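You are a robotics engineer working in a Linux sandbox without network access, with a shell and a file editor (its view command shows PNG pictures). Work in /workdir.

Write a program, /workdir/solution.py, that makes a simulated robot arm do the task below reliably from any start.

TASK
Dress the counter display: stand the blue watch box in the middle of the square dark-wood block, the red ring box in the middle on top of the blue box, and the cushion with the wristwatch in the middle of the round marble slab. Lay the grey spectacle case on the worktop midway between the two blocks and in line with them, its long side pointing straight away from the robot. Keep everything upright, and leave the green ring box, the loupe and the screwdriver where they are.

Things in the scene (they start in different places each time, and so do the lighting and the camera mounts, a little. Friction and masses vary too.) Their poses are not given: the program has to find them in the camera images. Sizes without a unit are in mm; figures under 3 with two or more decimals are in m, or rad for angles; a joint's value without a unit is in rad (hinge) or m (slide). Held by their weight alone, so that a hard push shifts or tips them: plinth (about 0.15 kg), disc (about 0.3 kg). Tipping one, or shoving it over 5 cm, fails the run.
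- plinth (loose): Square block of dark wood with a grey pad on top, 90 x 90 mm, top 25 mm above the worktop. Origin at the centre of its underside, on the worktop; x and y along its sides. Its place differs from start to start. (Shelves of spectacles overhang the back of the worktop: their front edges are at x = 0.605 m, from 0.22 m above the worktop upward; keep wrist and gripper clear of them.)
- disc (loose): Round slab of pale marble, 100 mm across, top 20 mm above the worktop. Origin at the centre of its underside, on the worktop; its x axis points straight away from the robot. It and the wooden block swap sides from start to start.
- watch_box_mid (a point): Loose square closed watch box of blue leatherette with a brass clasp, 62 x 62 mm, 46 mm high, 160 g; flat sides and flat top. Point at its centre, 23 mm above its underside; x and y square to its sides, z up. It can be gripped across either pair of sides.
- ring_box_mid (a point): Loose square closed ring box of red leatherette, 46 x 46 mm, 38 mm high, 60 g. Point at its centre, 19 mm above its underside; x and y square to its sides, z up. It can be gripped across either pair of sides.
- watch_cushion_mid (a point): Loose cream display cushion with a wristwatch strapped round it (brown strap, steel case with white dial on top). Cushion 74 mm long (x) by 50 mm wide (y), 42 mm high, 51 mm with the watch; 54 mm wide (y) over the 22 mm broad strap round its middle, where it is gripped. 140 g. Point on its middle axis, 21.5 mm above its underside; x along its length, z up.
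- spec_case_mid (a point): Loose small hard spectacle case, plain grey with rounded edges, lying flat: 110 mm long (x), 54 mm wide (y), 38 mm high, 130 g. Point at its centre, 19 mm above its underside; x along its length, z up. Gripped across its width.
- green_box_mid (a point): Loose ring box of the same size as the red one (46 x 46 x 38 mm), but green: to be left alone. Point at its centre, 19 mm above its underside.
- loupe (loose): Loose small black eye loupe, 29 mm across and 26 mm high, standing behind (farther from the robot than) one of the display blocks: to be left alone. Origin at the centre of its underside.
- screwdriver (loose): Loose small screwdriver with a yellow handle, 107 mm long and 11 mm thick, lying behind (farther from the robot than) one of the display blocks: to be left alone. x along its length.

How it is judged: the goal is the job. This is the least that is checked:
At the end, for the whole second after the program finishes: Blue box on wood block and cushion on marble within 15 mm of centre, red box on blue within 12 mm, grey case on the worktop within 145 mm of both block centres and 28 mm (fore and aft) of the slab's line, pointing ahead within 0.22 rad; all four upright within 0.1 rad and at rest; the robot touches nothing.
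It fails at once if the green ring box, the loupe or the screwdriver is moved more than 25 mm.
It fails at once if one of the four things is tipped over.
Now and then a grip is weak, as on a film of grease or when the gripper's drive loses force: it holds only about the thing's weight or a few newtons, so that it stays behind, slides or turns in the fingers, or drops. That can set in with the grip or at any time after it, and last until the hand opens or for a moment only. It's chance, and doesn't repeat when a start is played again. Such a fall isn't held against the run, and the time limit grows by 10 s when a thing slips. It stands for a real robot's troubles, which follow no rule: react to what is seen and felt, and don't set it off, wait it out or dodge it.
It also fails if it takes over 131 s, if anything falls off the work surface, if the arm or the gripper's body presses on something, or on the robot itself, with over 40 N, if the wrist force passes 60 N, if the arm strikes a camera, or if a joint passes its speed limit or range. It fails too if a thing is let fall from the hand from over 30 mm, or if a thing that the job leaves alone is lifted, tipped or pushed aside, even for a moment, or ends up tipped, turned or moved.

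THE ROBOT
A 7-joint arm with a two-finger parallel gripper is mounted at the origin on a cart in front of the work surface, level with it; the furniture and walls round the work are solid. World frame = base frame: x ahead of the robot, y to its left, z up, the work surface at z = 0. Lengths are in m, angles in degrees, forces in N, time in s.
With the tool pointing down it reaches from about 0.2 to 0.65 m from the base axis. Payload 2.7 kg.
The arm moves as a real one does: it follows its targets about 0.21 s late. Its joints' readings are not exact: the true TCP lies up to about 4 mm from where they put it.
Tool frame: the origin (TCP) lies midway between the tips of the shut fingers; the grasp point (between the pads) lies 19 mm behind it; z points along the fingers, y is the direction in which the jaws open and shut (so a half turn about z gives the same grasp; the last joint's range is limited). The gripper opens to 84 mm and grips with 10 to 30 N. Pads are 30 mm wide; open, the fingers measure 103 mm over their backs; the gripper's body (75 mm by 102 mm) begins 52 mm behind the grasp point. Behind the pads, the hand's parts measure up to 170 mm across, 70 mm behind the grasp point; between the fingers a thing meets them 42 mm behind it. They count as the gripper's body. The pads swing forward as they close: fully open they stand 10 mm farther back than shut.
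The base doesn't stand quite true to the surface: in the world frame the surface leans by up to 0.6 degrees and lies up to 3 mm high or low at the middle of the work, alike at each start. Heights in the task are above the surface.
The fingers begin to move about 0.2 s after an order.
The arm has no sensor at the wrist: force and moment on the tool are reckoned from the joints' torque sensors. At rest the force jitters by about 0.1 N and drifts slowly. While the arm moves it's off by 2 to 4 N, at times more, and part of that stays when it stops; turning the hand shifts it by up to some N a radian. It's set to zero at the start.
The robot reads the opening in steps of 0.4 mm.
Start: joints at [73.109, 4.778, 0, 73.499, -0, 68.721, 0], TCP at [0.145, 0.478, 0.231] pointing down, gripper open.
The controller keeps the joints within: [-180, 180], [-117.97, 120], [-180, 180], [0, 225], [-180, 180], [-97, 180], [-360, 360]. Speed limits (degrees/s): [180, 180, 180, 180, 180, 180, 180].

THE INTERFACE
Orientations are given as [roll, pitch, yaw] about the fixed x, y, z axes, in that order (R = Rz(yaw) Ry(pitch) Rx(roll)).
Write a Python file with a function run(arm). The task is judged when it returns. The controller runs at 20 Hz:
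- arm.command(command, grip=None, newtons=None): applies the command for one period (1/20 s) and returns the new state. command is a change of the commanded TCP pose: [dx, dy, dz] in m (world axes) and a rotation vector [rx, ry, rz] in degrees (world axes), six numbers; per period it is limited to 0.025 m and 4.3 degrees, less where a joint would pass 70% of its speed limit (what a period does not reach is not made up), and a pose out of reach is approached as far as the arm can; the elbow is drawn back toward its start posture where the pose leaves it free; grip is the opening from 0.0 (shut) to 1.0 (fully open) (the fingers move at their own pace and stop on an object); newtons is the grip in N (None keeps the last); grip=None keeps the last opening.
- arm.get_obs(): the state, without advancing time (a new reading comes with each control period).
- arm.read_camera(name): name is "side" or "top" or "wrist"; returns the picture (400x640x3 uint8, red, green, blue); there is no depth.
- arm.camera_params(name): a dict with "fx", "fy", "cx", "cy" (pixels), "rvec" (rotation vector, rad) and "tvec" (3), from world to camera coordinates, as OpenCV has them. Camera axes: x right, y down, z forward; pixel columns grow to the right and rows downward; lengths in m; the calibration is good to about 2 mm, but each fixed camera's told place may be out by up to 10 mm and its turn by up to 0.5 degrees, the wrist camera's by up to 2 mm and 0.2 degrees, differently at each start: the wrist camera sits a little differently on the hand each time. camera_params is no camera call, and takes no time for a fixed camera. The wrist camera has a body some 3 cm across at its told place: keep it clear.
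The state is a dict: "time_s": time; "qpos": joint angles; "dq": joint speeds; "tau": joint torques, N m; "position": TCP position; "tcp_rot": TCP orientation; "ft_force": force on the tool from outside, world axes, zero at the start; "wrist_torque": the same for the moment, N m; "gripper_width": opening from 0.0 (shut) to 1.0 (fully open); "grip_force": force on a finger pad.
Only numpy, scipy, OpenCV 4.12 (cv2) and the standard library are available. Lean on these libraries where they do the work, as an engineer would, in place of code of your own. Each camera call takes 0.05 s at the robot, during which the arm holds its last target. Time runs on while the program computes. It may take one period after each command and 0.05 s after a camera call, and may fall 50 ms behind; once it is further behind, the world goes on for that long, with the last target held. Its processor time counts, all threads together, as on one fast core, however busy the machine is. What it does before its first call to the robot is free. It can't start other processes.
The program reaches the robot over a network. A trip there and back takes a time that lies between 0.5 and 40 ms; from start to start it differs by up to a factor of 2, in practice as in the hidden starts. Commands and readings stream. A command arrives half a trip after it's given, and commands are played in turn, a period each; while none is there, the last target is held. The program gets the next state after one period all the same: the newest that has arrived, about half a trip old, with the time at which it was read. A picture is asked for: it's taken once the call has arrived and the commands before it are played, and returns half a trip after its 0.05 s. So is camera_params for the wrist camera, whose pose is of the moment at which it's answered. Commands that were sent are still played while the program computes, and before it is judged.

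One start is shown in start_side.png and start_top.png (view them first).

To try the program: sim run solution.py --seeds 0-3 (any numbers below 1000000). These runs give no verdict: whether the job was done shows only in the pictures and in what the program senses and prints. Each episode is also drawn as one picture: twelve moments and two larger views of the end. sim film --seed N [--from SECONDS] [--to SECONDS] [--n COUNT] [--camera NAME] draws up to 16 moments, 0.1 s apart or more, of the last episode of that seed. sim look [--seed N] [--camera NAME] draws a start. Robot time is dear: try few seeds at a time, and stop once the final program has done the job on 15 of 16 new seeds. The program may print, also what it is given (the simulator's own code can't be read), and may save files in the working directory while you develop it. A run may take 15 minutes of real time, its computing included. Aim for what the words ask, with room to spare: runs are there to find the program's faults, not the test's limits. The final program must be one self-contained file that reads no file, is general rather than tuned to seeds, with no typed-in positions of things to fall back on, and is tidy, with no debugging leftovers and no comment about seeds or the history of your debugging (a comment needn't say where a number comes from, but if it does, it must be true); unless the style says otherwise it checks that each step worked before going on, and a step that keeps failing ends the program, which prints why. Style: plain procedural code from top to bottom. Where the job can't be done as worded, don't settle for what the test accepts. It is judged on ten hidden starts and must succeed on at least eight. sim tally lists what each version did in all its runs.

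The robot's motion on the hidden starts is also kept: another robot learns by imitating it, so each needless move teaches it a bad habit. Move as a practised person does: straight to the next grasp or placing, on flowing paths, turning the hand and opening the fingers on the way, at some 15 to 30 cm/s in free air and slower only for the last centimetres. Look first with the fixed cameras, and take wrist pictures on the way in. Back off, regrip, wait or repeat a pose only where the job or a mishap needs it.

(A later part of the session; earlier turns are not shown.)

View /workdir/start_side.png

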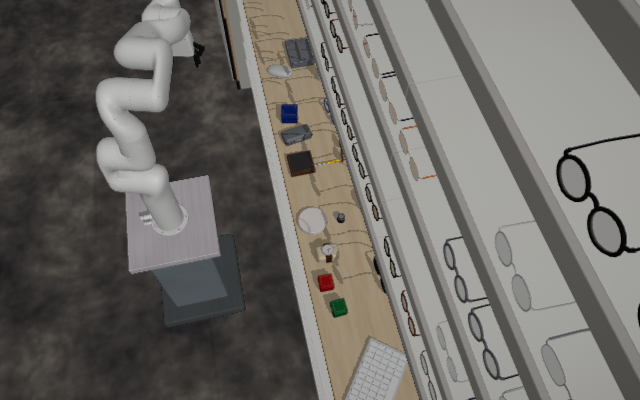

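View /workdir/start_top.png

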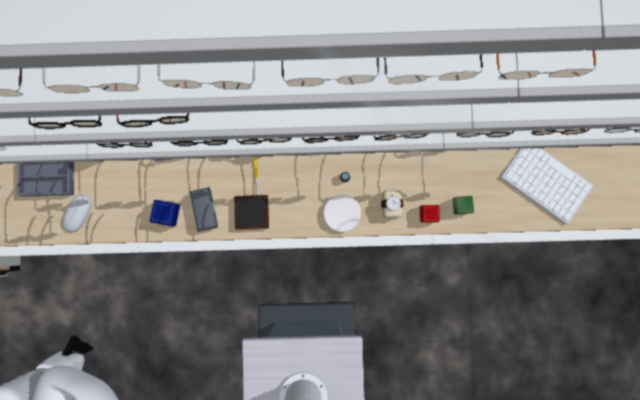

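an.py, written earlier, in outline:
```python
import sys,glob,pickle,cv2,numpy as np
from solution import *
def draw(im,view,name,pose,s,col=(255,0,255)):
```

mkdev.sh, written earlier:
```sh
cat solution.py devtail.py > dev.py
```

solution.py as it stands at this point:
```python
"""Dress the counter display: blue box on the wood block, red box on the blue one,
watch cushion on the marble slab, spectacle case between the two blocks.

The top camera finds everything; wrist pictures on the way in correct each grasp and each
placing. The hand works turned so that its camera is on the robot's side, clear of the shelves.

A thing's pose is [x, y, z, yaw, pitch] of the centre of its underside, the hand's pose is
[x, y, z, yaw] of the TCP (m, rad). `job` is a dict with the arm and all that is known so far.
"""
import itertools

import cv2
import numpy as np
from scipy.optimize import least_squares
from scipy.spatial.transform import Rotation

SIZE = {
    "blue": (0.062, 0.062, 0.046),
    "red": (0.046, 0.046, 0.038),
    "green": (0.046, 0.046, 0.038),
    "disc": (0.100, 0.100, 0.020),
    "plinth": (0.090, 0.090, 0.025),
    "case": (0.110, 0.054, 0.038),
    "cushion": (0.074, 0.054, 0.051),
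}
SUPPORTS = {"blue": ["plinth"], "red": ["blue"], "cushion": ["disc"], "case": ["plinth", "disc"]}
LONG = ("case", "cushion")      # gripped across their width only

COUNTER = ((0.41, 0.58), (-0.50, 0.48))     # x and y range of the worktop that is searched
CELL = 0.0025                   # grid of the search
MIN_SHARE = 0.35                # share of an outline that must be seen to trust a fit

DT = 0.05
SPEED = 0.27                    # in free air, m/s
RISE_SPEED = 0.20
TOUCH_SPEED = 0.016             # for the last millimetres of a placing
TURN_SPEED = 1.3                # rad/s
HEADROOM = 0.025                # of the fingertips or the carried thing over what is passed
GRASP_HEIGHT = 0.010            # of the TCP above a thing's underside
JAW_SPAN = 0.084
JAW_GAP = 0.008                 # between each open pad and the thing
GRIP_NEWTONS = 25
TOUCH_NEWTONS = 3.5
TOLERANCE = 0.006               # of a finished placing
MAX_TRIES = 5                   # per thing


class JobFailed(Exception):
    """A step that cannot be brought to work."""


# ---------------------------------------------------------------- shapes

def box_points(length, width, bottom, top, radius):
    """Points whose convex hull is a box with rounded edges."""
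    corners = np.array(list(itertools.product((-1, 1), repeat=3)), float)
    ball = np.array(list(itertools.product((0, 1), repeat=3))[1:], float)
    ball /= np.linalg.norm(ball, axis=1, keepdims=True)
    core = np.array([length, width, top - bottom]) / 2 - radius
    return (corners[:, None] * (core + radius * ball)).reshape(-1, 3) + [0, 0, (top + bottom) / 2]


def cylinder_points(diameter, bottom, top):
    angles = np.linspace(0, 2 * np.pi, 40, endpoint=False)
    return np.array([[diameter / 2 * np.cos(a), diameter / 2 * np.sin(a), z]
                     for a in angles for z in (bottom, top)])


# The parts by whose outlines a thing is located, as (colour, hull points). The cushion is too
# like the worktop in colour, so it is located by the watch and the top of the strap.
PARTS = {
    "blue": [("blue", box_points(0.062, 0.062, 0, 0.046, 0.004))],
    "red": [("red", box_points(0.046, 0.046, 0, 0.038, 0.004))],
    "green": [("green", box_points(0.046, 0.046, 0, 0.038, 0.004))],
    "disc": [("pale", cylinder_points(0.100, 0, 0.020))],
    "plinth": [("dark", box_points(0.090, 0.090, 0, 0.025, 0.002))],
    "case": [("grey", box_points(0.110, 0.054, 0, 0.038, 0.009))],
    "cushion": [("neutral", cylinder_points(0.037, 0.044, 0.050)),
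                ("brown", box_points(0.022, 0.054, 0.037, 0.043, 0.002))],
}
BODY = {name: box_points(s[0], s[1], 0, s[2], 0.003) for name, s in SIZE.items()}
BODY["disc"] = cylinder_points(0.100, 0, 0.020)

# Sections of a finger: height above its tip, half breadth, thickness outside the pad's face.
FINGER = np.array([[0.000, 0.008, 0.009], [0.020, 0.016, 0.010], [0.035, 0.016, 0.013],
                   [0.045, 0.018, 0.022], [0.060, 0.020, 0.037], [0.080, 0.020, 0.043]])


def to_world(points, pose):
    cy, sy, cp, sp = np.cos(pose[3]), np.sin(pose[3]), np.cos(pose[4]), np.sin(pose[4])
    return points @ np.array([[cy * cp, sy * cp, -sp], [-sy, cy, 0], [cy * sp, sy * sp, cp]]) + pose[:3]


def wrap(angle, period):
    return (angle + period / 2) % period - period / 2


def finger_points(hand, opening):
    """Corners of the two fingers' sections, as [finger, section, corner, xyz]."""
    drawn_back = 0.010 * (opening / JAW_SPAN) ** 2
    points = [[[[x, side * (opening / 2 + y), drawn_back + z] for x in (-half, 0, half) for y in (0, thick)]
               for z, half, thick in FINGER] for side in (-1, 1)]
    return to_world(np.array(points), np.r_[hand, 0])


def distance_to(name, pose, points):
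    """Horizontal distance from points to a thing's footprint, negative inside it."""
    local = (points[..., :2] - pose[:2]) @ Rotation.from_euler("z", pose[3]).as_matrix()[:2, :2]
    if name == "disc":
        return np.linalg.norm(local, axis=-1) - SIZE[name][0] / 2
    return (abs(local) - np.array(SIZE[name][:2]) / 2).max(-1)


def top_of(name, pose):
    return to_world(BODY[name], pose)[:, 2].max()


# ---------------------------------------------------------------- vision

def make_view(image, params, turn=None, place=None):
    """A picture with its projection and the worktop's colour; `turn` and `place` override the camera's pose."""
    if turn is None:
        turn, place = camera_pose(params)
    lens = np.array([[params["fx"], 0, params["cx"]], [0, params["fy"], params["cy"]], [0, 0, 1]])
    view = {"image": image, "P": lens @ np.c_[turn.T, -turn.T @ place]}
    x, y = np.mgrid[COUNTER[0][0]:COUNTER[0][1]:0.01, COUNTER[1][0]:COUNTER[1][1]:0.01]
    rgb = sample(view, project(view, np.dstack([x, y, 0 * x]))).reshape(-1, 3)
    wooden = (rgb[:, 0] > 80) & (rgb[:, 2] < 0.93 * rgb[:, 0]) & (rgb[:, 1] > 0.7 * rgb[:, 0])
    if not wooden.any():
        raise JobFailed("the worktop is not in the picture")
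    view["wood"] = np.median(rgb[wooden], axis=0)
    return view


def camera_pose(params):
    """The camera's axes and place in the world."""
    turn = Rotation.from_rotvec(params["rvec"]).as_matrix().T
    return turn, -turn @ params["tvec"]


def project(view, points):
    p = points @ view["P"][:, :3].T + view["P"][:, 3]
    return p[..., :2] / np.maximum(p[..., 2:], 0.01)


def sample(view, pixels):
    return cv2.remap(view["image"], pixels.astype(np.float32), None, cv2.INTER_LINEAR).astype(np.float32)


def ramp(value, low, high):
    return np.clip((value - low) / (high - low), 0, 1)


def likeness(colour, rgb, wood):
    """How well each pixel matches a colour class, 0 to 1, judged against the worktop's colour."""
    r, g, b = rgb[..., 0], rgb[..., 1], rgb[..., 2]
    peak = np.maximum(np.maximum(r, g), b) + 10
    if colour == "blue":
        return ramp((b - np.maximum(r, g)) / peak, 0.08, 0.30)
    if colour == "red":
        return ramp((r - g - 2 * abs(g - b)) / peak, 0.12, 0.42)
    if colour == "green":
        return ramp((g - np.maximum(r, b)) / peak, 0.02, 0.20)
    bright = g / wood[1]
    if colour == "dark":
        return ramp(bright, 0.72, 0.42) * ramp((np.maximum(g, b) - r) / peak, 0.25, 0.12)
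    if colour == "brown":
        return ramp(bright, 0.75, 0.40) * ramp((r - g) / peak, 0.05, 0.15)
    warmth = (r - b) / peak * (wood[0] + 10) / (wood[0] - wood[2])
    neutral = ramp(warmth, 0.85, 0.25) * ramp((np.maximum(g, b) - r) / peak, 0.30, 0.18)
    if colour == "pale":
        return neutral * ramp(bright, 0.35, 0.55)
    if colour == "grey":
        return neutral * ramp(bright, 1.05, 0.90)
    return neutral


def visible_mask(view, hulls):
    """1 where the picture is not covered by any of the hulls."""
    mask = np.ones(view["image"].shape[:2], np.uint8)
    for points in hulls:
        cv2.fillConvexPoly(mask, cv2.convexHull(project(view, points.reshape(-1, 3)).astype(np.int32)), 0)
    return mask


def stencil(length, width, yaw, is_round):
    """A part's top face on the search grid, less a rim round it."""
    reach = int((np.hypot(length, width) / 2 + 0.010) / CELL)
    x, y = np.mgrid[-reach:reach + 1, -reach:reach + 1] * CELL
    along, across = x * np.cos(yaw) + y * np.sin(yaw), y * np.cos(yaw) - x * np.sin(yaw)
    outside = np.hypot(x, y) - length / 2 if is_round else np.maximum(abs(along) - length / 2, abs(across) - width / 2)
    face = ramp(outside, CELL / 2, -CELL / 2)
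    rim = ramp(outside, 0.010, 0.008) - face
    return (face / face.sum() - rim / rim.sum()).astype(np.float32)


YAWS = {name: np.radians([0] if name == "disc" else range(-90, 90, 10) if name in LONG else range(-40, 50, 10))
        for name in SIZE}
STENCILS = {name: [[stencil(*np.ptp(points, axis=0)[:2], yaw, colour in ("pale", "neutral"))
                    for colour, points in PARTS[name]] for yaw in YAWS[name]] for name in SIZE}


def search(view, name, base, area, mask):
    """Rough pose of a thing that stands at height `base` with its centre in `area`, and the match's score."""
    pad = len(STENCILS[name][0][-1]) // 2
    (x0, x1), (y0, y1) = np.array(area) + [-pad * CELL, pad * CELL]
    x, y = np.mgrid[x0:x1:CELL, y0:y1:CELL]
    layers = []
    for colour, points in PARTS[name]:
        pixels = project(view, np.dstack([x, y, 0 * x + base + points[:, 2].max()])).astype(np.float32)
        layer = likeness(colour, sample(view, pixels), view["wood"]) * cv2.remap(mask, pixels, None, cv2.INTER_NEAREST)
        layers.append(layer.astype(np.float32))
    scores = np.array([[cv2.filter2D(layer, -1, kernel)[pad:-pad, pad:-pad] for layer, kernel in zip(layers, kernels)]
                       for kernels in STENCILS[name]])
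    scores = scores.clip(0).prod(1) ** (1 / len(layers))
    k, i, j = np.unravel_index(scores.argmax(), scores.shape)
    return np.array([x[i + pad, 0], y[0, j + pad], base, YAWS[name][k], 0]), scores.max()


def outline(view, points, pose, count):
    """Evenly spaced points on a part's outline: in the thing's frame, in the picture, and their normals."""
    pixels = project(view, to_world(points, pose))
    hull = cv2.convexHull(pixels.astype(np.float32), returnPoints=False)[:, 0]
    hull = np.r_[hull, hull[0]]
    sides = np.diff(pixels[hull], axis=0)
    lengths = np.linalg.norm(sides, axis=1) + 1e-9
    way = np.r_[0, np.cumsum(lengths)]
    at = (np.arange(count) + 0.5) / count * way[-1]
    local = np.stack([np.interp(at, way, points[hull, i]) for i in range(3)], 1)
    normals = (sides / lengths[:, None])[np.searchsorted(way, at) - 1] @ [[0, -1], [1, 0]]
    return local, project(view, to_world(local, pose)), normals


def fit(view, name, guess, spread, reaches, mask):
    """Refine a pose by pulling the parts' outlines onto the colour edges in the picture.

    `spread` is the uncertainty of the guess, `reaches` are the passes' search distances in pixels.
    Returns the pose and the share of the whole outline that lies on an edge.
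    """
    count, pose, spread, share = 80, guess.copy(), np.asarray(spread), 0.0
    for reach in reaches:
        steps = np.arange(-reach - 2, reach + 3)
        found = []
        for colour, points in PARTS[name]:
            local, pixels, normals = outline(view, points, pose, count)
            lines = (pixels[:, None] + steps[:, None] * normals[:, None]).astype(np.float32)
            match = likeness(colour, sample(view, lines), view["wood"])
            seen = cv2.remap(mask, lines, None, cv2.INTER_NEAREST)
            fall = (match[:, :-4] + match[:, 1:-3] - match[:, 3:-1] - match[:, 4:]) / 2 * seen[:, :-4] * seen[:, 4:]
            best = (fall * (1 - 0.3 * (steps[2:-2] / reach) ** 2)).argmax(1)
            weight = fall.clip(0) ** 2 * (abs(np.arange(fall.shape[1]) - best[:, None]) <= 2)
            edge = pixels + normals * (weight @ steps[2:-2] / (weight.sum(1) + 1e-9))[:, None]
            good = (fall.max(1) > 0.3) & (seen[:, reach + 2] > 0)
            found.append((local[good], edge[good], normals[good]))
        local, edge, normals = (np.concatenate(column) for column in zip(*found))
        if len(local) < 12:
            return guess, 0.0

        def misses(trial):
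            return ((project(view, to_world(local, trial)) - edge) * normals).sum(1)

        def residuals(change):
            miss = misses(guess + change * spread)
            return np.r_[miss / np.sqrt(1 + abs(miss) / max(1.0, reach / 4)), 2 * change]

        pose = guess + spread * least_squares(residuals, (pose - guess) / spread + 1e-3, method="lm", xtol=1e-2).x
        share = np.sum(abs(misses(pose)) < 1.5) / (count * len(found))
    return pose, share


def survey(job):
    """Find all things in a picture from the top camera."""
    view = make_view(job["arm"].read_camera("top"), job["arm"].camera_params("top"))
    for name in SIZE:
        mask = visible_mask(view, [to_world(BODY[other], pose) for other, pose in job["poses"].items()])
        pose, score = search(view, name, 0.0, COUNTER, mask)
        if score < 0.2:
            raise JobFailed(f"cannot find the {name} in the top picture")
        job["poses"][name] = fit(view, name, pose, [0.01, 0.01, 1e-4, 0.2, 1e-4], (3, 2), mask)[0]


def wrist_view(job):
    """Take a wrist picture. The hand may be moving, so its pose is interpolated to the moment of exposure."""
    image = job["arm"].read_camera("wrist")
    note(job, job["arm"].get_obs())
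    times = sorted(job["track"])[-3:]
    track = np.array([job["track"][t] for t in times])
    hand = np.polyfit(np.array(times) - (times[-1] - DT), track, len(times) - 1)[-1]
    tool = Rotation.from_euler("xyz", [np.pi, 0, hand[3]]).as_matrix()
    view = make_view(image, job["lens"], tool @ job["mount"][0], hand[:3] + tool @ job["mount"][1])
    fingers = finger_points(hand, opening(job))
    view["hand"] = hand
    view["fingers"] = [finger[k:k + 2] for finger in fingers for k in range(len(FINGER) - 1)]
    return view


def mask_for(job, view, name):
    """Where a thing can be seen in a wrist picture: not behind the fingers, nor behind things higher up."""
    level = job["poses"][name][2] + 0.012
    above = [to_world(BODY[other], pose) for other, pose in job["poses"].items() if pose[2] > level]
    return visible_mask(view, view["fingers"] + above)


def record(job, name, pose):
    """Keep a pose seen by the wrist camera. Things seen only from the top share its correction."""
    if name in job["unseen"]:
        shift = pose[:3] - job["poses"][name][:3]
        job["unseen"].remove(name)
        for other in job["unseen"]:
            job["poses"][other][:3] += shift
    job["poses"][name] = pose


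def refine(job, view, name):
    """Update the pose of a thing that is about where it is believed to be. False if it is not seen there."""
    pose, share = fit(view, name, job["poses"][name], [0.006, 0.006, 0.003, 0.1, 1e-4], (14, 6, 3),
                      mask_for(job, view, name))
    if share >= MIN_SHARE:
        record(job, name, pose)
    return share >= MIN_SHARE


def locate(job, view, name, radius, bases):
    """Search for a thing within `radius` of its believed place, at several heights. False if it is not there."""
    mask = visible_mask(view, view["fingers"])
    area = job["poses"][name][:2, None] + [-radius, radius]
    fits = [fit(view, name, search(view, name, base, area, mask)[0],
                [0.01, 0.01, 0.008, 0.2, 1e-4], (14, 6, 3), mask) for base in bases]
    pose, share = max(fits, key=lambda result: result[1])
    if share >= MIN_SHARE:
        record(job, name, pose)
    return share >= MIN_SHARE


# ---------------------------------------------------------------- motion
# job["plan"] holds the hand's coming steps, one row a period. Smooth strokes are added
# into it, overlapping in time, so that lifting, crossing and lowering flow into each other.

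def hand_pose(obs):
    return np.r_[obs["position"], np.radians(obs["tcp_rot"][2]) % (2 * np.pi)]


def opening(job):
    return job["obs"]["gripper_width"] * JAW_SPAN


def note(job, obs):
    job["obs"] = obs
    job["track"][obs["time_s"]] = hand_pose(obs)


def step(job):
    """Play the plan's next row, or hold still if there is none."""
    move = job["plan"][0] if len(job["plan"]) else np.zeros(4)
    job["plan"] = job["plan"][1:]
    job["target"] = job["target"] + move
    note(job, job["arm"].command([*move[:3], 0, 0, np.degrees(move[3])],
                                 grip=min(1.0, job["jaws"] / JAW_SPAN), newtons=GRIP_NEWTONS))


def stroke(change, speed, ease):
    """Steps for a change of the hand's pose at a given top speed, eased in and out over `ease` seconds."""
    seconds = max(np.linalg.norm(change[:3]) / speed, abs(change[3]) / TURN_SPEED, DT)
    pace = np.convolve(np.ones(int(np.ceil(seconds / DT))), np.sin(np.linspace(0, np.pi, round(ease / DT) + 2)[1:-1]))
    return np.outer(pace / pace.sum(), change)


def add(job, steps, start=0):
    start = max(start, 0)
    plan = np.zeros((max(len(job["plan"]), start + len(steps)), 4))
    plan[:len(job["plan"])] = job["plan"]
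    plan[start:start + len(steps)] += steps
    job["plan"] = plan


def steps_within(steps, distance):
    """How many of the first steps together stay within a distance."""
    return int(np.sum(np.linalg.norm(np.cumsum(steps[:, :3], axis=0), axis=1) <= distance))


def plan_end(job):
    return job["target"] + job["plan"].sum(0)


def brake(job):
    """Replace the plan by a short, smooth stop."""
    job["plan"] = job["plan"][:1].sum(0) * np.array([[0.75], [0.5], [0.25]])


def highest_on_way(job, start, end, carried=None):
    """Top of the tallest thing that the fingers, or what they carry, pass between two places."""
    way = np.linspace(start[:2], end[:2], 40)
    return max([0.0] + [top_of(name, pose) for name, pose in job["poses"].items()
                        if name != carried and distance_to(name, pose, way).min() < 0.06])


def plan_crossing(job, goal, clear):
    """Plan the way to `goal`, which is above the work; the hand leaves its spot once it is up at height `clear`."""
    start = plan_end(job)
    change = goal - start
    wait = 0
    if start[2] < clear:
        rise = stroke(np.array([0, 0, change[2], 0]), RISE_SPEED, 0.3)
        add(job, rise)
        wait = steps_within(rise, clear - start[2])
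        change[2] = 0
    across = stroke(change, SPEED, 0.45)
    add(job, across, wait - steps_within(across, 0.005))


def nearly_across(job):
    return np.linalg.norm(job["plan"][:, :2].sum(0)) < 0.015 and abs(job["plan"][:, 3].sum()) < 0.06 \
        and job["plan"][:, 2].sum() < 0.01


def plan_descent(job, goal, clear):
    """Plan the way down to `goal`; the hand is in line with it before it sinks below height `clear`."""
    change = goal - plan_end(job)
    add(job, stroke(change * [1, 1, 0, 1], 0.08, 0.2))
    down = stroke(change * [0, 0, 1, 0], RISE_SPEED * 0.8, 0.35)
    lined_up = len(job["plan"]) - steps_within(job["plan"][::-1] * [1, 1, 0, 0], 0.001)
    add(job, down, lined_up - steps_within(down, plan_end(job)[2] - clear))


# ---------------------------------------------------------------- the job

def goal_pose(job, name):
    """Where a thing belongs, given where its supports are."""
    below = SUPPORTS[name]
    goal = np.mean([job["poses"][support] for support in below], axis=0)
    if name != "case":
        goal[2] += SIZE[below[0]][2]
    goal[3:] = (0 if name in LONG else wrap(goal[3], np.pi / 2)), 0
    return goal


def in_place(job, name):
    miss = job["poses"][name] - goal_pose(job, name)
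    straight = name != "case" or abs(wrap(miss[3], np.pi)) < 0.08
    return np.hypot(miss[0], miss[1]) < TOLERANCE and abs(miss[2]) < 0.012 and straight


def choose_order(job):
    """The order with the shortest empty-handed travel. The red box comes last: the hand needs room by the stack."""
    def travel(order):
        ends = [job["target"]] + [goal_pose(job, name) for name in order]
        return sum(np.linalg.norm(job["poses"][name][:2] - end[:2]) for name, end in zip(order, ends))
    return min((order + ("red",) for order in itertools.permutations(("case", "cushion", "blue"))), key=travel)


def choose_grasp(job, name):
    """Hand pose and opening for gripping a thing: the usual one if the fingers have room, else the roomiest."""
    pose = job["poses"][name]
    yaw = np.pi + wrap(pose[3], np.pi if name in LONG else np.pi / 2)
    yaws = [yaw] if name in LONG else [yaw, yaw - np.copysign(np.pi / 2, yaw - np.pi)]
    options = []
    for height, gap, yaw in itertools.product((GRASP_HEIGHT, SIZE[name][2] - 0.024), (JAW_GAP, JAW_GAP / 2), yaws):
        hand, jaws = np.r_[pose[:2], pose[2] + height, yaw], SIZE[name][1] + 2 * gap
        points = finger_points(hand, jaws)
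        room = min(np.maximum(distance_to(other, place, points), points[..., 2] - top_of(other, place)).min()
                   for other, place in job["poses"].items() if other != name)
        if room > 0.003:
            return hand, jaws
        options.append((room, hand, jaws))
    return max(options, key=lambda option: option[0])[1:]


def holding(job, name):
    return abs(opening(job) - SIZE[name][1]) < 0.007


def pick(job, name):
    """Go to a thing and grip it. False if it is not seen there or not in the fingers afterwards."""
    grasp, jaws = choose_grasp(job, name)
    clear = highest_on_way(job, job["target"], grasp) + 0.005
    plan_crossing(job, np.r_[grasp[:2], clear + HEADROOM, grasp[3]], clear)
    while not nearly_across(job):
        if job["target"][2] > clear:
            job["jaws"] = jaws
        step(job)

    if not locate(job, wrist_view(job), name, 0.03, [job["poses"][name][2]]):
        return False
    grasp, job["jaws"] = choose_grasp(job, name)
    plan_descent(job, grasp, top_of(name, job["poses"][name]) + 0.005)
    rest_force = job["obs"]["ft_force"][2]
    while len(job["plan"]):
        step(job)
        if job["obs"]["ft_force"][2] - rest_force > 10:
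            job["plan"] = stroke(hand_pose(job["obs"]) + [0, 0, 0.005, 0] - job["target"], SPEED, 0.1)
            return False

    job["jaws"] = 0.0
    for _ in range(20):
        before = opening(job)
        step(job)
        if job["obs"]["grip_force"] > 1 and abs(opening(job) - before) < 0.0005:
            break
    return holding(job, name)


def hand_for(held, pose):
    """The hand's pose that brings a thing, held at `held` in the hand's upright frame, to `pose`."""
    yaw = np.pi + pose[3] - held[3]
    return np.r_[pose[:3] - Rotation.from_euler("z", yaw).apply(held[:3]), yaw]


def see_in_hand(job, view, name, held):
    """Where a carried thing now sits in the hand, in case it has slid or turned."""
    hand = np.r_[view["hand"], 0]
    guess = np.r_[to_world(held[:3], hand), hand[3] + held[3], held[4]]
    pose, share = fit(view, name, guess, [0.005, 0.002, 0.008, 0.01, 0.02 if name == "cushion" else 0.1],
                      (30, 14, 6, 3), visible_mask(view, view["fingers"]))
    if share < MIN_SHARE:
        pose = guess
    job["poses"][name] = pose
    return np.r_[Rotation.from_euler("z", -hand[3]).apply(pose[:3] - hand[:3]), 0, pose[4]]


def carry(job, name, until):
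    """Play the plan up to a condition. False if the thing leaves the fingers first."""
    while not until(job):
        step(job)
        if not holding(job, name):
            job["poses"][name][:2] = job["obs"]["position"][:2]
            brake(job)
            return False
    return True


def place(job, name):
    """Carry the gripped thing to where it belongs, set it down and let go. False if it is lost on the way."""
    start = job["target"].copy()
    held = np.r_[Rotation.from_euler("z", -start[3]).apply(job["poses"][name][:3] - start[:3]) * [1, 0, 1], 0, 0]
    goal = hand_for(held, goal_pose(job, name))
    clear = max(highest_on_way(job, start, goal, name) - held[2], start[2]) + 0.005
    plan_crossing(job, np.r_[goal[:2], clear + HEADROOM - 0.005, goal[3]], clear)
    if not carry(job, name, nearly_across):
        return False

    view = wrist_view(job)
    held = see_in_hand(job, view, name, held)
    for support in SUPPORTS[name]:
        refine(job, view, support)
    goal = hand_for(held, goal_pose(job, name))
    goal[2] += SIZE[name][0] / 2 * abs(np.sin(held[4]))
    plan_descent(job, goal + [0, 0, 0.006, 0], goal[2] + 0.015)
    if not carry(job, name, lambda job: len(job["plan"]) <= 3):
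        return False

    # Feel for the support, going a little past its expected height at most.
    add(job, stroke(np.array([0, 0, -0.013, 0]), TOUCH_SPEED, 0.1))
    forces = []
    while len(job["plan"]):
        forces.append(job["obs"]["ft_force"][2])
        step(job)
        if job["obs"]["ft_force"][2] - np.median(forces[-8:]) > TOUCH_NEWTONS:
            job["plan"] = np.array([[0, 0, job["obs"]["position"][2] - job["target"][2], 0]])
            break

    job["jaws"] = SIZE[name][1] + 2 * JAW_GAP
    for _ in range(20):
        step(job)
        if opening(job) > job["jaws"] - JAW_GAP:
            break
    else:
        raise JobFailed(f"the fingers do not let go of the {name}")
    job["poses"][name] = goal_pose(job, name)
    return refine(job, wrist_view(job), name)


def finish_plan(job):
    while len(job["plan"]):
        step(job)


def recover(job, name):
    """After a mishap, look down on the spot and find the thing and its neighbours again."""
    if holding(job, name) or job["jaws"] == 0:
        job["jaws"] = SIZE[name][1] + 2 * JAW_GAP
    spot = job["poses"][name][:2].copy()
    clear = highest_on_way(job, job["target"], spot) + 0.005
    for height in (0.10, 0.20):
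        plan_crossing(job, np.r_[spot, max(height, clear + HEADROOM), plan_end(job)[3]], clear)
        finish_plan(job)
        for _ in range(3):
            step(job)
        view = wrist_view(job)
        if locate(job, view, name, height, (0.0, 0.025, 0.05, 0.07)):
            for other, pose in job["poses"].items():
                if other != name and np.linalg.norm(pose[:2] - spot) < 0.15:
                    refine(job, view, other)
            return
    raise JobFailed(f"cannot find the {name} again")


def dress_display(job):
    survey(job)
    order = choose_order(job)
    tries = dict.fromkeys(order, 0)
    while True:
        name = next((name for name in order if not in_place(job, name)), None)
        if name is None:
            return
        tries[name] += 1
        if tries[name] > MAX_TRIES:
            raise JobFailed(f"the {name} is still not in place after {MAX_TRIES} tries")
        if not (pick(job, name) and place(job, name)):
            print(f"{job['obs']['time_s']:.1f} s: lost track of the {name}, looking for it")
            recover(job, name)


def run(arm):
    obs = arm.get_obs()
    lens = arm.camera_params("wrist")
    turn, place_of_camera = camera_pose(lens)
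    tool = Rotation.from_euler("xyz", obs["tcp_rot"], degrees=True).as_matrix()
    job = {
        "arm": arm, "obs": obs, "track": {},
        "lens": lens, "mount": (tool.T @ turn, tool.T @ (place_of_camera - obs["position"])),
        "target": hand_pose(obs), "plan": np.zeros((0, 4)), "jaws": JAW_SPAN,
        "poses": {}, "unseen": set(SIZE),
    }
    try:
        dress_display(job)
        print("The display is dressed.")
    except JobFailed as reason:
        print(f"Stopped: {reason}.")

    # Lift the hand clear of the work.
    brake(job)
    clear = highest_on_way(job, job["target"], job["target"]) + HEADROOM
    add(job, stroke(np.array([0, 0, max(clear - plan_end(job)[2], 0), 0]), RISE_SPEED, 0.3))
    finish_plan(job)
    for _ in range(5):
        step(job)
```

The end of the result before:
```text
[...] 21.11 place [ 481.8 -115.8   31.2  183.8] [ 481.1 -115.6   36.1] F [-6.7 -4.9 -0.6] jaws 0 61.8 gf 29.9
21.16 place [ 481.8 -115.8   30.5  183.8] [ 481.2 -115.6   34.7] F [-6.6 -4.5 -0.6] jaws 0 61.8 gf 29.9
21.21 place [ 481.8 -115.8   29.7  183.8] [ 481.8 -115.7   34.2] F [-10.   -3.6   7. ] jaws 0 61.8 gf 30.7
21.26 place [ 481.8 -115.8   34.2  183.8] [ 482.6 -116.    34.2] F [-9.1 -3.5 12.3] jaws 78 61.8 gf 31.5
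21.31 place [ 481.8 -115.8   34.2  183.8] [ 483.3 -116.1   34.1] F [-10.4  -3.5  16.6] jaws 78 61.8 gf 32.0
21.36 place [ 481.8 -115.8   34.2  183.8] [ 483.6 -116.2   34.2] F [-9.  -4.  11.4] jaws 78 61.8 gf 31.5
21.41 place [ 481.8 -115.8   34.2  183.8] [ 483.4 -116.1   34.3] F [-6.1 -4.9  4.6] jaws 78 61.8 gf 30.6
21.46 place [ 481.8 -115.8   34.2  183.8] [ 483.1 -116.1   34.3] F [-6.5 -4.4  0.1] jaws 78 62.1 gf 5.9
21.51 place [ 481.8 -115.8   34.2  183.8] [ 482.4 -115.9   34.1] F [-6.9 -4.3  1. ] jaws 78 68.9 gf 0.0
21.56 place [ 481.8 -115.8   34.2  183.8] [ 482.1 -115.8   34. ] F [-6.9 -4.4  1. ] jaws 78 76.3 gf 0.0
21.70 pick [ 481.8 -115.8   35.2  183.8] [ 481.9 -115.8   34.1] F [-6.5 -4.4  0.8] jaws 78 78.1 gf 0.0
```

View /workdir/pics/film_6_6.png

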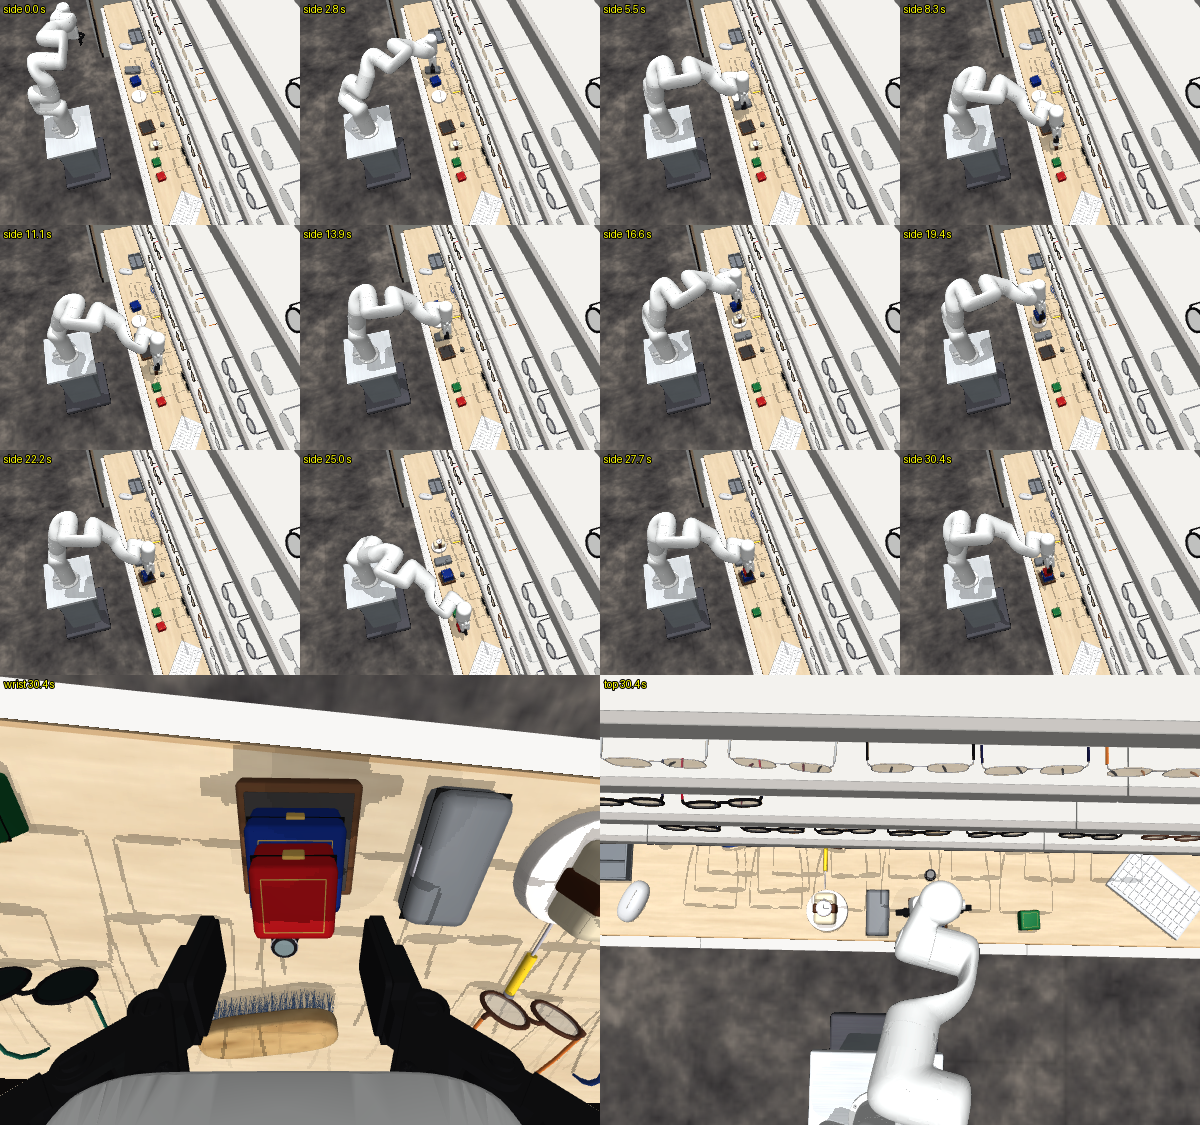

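```bash
cd /workdir; python3 - <<'E'
s=open('solution.py').read()
s=s.replace('("pale", cylinder_points(0.100, 0, 0.020))','("pale", cylinder_points(0.100, 0, 0.018))')
s=s.replace('box_points(0.090, 0.090, 0, 0.025, 0.002)','box_points(0.090, 0.090, 0, 0.023, 0.003)')
s=s.replace('cylinder_points(0.037, 0.044, 0.050)','cylinder_points(0.0375, 0.044, 0.051)')
s=s.replace('[[0.000, 0.008, 0.009], [0.020','[[0.000, 0.014, 0.009], [0.020')
open('solution.py','w').write(s)
E
cat > ev.py <<'E'
from an import *
# grip events and contact summary of the last N runs
for a in sys.argv[1:]:
    L=load(a);print('==',a)
    lg=L['log'];bad=[i for i,(tg,j,o,w) in enumerate(lg) if w in('carry','place') and j==0 and o['grip_force']<22]
    last=-9
    for i in bad:
        if i-last>8:
            print(' weak at %.2f'%lg[i][2]['time_s'],lg[i][2]['position']*1e3,' '.join('%.0f/%.0f'%(o['grip_force'],o['gripper_width']*84) for _,_,o,_ in lg[i-2:i+22]))
        last=i
    for i in range(1,len(lg)):
        if lg[i][3]=='place' and lg[i][1]>0 and lg[i-1][1]==0:
            print(' set down %.1f'%lg[i][2]['time_s'],'Fz peak %.1f'%max(l[2]['ft_force'][2] for l in lg[i-2:i+5]),'creep steps',sum(l[3]=='place' for l in lg[i-25:i]))
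    for f in L['fits']:
        if f['who']!='survey' and (f['share']<.5 or (f['who']=='see_in_hand' and abs((f['pose']-f['guess'])*U).max()>2.5)): print('  ',f['v'],'%.2f'%f['t'],f['who'],f['name'],f['pose']*U,'d',(f['pose']-f['guess'])*U,'%.2f'%f['share'])
E
sh mkdev.sh; sim run dev.py --seeds 10-15 | grep -v drawn; python3 ev.py -6 -5 -4 -3 -2 -1
```

```text
seed 10: ran (28.65 s, 0.28 s of it while the program computed)
  peaks (forces smoothed over 0.04 s; joint_speed as a share of its limit): {'wrist_N': 13.96, 'joint_speed': 0.54}
  printed:
    The display is dressed.
    blue [ 0.6  3.5 -0.2] red [-1.5 -0.2 -0.3] cushion [ 2.   2.7 -0.3] case [ 0.8 -0.1 -0.5] d/r_1799217923833.pkl
seed 11: ran (27.44 s, 0.29 s of it while the program computed)
  peaks (forces smoothed over 0.04 s; joint_speed as a share of its limit): {'wrist_N': 14.15, 'joint_speed': 0.55}
  printed:
    The display is dressed.
    blue [-1.2  2.4  2.1] red [-1.2  0.6 -0.1] cushion [ 1.2 -0.2 -0.1] case [-1.1 -5.   1.2] d/r_1799217930912.pkl
seed 12: ran (26.72 s, 0.28 s of it while the program computed)
  peaks (forces smoothed over 0.04 s; joint_speed as a share of its limit): {'wrist_N': 13.73, 'joint_speed': 0.52}
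  printed:
    The display is dressed.
    blue [ 3.9 -1.2 -0.1] red [ 0.7 -0.2 -0.6] cushion [ 1.1  0.3 -1. ] case [-0.9 -0.5 -0.5] d/r_1799217922442.pkl
seed 13: ran (29.02 s, 0.27 s of it while the program computed)
  peaks (forces smoothed over 0.04 s; joint_speed as a share of its limit): {'wrist_N': 12.47, 'joint_speed': 0.55}
  printed:
    The display is dressed.
    blue [ 2.6  0.3 -0.2] red [ 1.   0.6 -0.5] cushion [ 1.  -0.1 -0.9] case [-0.2 -0.4 -0.4] d/r_1799217927815.pkl
seed 14: ran (25.61 s, 0.26 s of it while the program computed)
  peaks (forces smoothed over 0.04 s; joint_speed as a share of its limit): {'wrist_N': 10.5, 'joint_speed': 0.53}
  printed:
    The display is dressed.
    blue [ 1.  -0.2 -1.3] red [-1.6 -0.1  0.4] cushion [-0.6 -1.4 -0.7] case [-0.7  1.2 -0.8] d/r_1799217947112.pkl
seed 15: stopped at 9.36 s: the force at the wrist passed 60 N (9.36 s, 0.26 s of it while the program computed)
  peaks (forces smoothed over 0.04 s; joint_speed as a share of its limit): {'wrist_N': 63.5, 'joint_speed': 0.55}
  printed:
    9.3 s: lost track of the blue, looking for it
    blue [  20.  -383.   -35.6] red [  -4.1 -193.7  -46. ] cushion [  7.  360.8 -33.2] case [ 0.6 -0.   0.5] 
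6 run
== -6
 weak at 9.63 [ 498.9 -249.9   13. ] 28/54 28/54 14/54 11/54 11/54 10/54 9/54 7/54 7/54 9/53 1/42 0/29 0/17 0/5 0/0 0/1 0/7 0/15 0/22 0/30 0/37 0/45 0/52 0/60
 set down 6.4 Fz peak 14.6 creep steps 11
 set down 15.2 Fz peak 7.8 creep steps 9
 set down 21.3 Fz peak 16.6 creep steps 10
 set down 27.7 Fz peak 13.4 creep steps 14
   5 10.93 locate cushion [ 446.5 -183.1   70.7  -86.    -0. ] d [ 0.4  1.4  0.7  4.  -0. ] 0.23
== -5
 set down 5.6 Fz peak 14.4 creep steps 15
 set down 12.4 Fz peak 15.8 creep steps 16
 set down 17.6 Fz peak 10.5 creep steps 18
 set down 24.0 Fz peak 12.0 creep steps 15
   2 4.53 see_in_hand cushion [488.7 181.2  41.1 179.2  -0.1] d [ 1.  -0.7 -0.7 -0.1 -0.1] 0.49
   5 10.82 refine disc [481.5 127.   -1.    0.8  -0. ] d [ 1.6 -0.5  0.   0.5 -0. ] 0.34
   7 14.20 locate blue [ 482.2 -249.3    0.4  -11.8   -0. ] d [ 8.5 -4.8 -0.3 -1.8 -0. ] 0.46
   8 16.39 see_in_hand blue [ 485.8 -177.1   48.9  170.4   -7.5] d [ 4.5 -1.  -0.9  0.  -7.5] 0.45
== -4
 set down 6.8 Fz peak 11.5 creep steps 14
 set down 12.9 Fz peak 12.4 creep steps 14
 set down 18.8 Fz peak 14.9 creep steps 16
 set down 26.1 Fz peak 1.1 creep steps 18
   2 5.68 see_in_hand cushion [490.4 -71.2  57.2 179.7  -0. ] d [ 0.1 -1.7  0.  -0.1 -0. ] 0.49
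   8 17.22 refine plinth [486.9 116.2  -2.3  -3.5  -0. ] d [ 0.2 -1.7 -0.5 -0.2 -0. ] 0.40
   11 24.81 see_in_hand red [488.4  62.1  90.5 177.1  -5.3] d [ 0.9 -1.7 -3.1  0.2 -5.3] 0.47
== -3
 set down 6.7 Fz peak 14.9 creep steps 15
 set down 12.9 Fz peak 4.9 creep steps 18
 set down 19.1 Fz peak 13.8 creep steps 15
 set down 26.4 Fz peak 13.4 creep steps 14
   4 8.48 locate blue [ 487.8 -248.2   -0.2  -10.1   -0. ] d [ 7.1 -4.6  0.5 -0.1 -0. ] 0.45
   5 11.62 see_in_hand blue [485.3  68.3  60.9 182.9  -9.1] d [ 4.9  0.4 -0.6  0.  -9.1] 0.53
   8 17.67 see_in_hand cushion [487.3 -57.7  94.5 179.6  -0.1] d [ 0.1  0.3  0.  -0.  -0.1] 0.48
== -2
 weak at 3.75 [498.5 358.1   6.3] 30/62 30/62 20/62 12/62 37/61 37/61 37/61 37/61 37/61 37/61 37/61 37/61 37/61 37/61 37/61 37/61 37/61 37/61 37/61 37/61 37/61 37/61 37/61 37/61
 set down 5.8 Fz peak 17.0 creep steps 11
 set down 11.8 Fz peak 15.5 creep steps 13
 set down 17.1 Fz peak 15.2 creep steps 14
 set down 24.7 Fz peak 6.5 creep steps 18
   2 4.89 see_in_hand blue [484.9 175.3  56.9 172.9   2.9] d [-2.6  0.   0.8 -0.1  2.9] 0.68
   5 10.33 see_in_hand case [483.1  59.5  98.6 182.6   1. ] d [-2.3 -0.2  4.7  0.2  1. ] 0.66
   5 10.33 refine plinth [480.9 117.9  -4.4 -11.3  -0. ] d [ 1.4 -0.6 -0.1 -0.2 -0. ] 0.40
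   7 13.77 locate cushion [ 492.6 -254.6   -1.4    5.1    0. ] d [ 1.5 -1.   2.4  5.1  0. ] 0.44
   8 15.96 see_in_hand cushion [ 486.7 -169.6   40.   181.9   -0.3] d [ 1.5 -0.  -0.8 -0.  -0.3] 0.49
   11 23.45 see_in_hand red [479.1  62.8  96.3 170.1  -4.2] d [-1.  -0.2  2.2  0.  -4.2] 0.46
== -1
 set down 5.4 Fz peak 13.7 creep steps 14
 set down 12.0 Fz peak 14.4 creep steps 15
 set down 17.1 Fz peak 12.5 creep steps 14
 set down 22.9 Fz peak 1.6 creep steps 18
   2 4.36 see_in_hand cushion [491.4 173.   40.4 177.4  -0.2] d [ 0.4 -0.1  0.1 -0.  -0.2] 0.47
   5 10.45 refine disc [490.5 119.2  -1.7   2.2  -0. ] d [1.3 1.7 0.2 1.1 0. ] 0.36
   11 21.74 see_in_hand red [ 485.7 -168.1   92.2  184.1   -5.9] d [ 1.4  0.2 -3.5  0.1 -5.9] 0.50
```

```bash
cd /workdir; sed -i "s/^        _L\['end'\]=.*//" devtail.py; sim film --seed 15 --from 7.5 --to 9.36 --n 12 --camera wrist; python3 an.py -5
```

View /workdir/d/m.png

```text
picture: /workdir/pics/part_0_15.png
0 0.00 survey blue [ 488.3 -242.9   -0.   -10.3   -0. ] d [ 0.8 -2.9 -0.  -0.3 -0. ] 1.00 hand [0. 0. 0. 0.]
0 0.00 survey red [ 485.9 -429.6   -0.     9.    -0. ] d [ 0.9 -4.6 -0.  -1.  -0. ] 0.97 hand [0. 0. 0. 0.]
0 0.00 survey green [ 496.1 -340.1   -0.    -4.7   -0. ] d [ 1.1 -2.6 -0.   5.3 -0. ] 1.00 hand [0. 0. 0. 0.]
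0 0.00 survey disc [481.2 134.5  -0.    1.   -0. ] d [ 1.2  2.  -0.   1.  -0. ] 1.00 hand [0. 0. 0. 0.]
0 0.00 survey plinth [ 481.9 -115.8   -0.    -7.5   -0. ] d [-0.6 -0.8 -0.   2.5 -0. ] 1.00 hand [0. 0. 0. 0.]
0 0.00 survey case [501.4 358.9  -0.    3.2  -0. ] d [ 1.4  3.9 -0.   3.2 -0. ] 1.00 hand [0. 0. 0. 0.]
0 0.00 survey cushion [499.6 251.3   0.   -1.2   0. ] d [-0.4  1.3  0.  -1.2  0. ] 0.69 hand [0. 0. 0. 0.]
1 2.38 locate cushion [497.1 245.8  -2.2  -1.8   0. ] d [ 5.  -2.9 -2.2  8.2  0. ] 0.66 hand [456.2 280.2  99.9 165.7]
2 4.53 see_in_hand cushion [488.7 181.2  41.1 179.2  -0.1] d [ 1.  -0.7 -0.7 -0.1 -0.1] 0.49 hand [487.6 181.9  51.8 179.2]
2 4.53 refine disc [480.  127.5  -1.    0.3  -0. ] d [ 1.3 -1.6  1.2 -0.7 -0. ] 0.69 hand [487.6 181.9  51.8 179.2]
3 6.02 refine cushion [481.  127.8  18.    0.9   0. ] d [ 1.1  0.3 -1.   0.9  0. ] 0.62 hand [479.  128.2  28.3 180. ]
4 7.42 locate case [499.3 355.9  -2.9   3.6  -0. ] d [ 6.7  4.  -1.9  3.6 -0. ] 0.88 hand [496.2 298.6  99.3 182.5]
5 10.82 see_in_hand case [483.   56.1  93.9 180.5   0.8] d [-0.5 -0.6  0.1  0.   0.8] 0.65 hand [483.5  56.7 103.8 180.5]
5 10.82 refine plinth [ 479.9 -124.9    0.7   -8.    -0. ] d [ 0.  -6.2  3.6 -0.5 -0. ] 0.88 hand [483.5  56.7 103.8 180.5]
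5 10.82 refine disc [481.5 127.   -1.    0.8  -0. ] d [ 1.6 -0.5  0.   0.5 -0. ] 0.34 hand [483.5  56.7 103.8 180.5]
6 12.76 refine case [480.5   1.1  -0.8   0.   -0. ] d [ 0.5 -0.2 -0.6  0.  -0. ] 0.90 hand [480.5   1.9   8.3 180. ]
7 14.20 locate blue [ 482.2 -249.3    0.4  -11.8   -0. ] d [ 8.5 -4.8 -0.3 -1.8 -0. ] 0.46 hand [ 485.9 -195.8   76.8  172. ]
8 16.39 see_in_hand blue [ 485.8 -177.1   48.9  170.4   -7.5] d [ 4.5 -1.  -0.9  0.  -7.5] 0.45 hand [ 481.2 -176.1   59.8  170.4]
8 16.39 refine plinth [ 482.7 -124.3    0.6   -7.8   -0. ] d [ 2.9  0.6 -0.1  0.2 -0. ] 0.72 hand [ 481.2 -176.1   59.8  170.4]
9 17.99 refine blue [ 485.9 -125.2   25.5   -7.7   -0. ] d [ 3.2 -0.9 -0.   0.1 -0. ] 0.89 hand [ 478.2 -123.5   33.8  172.2]
10 19.69 locate red [ 489.5 -440.9    0.6    5.2    0. ] d [ 2.2 -2.3  0.3  5.2  0. ] 1.00 hand [ 480.7 -383.5  101.9  186.2]
11 22.93 see_in_hand red [ 487.5 -180.7   97.5  174.5    0.8] d [-0.  -0.7  1.  -0.   0.8] 0.57 hand [ 487.5 -180.   106.5  174.6]
11 22.93 refine blue [ 486.6 -125.5   25.4   -7.4   -0. ] d [ 0.7 -0.3 -0.1  0.3 -0. ] 0.81 hand [ 487.5 -180.   106.5  174.6]
12 24.43 refine red [ 487.3 -125.7   70.9   -8.7   -0. ] d [ 0.7 -0.2 -0.6 -1.3 -0. ] 0.97 hand [ 486.7 -124.9   79.6  172.6]
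```

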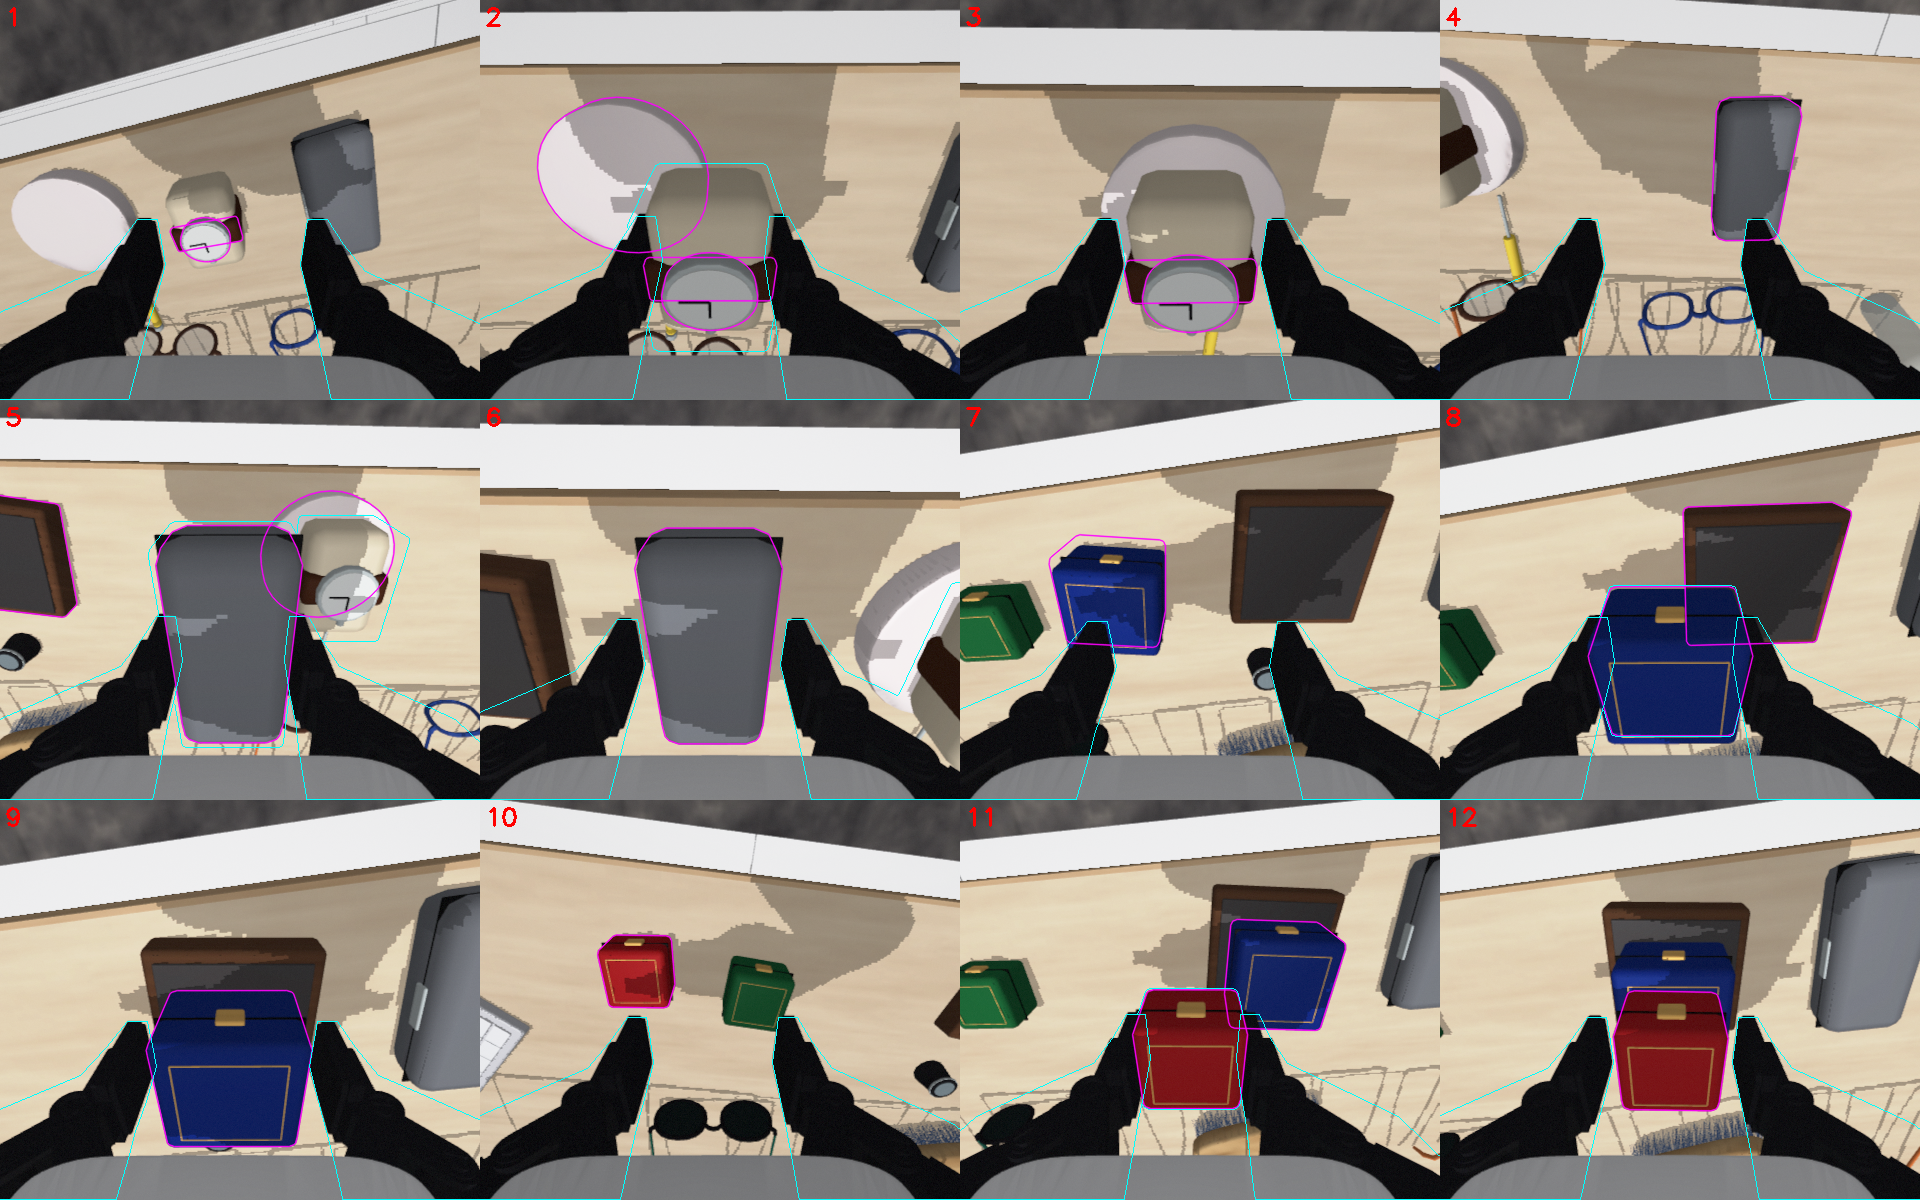

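View /workdir/pics/part_0_15.png

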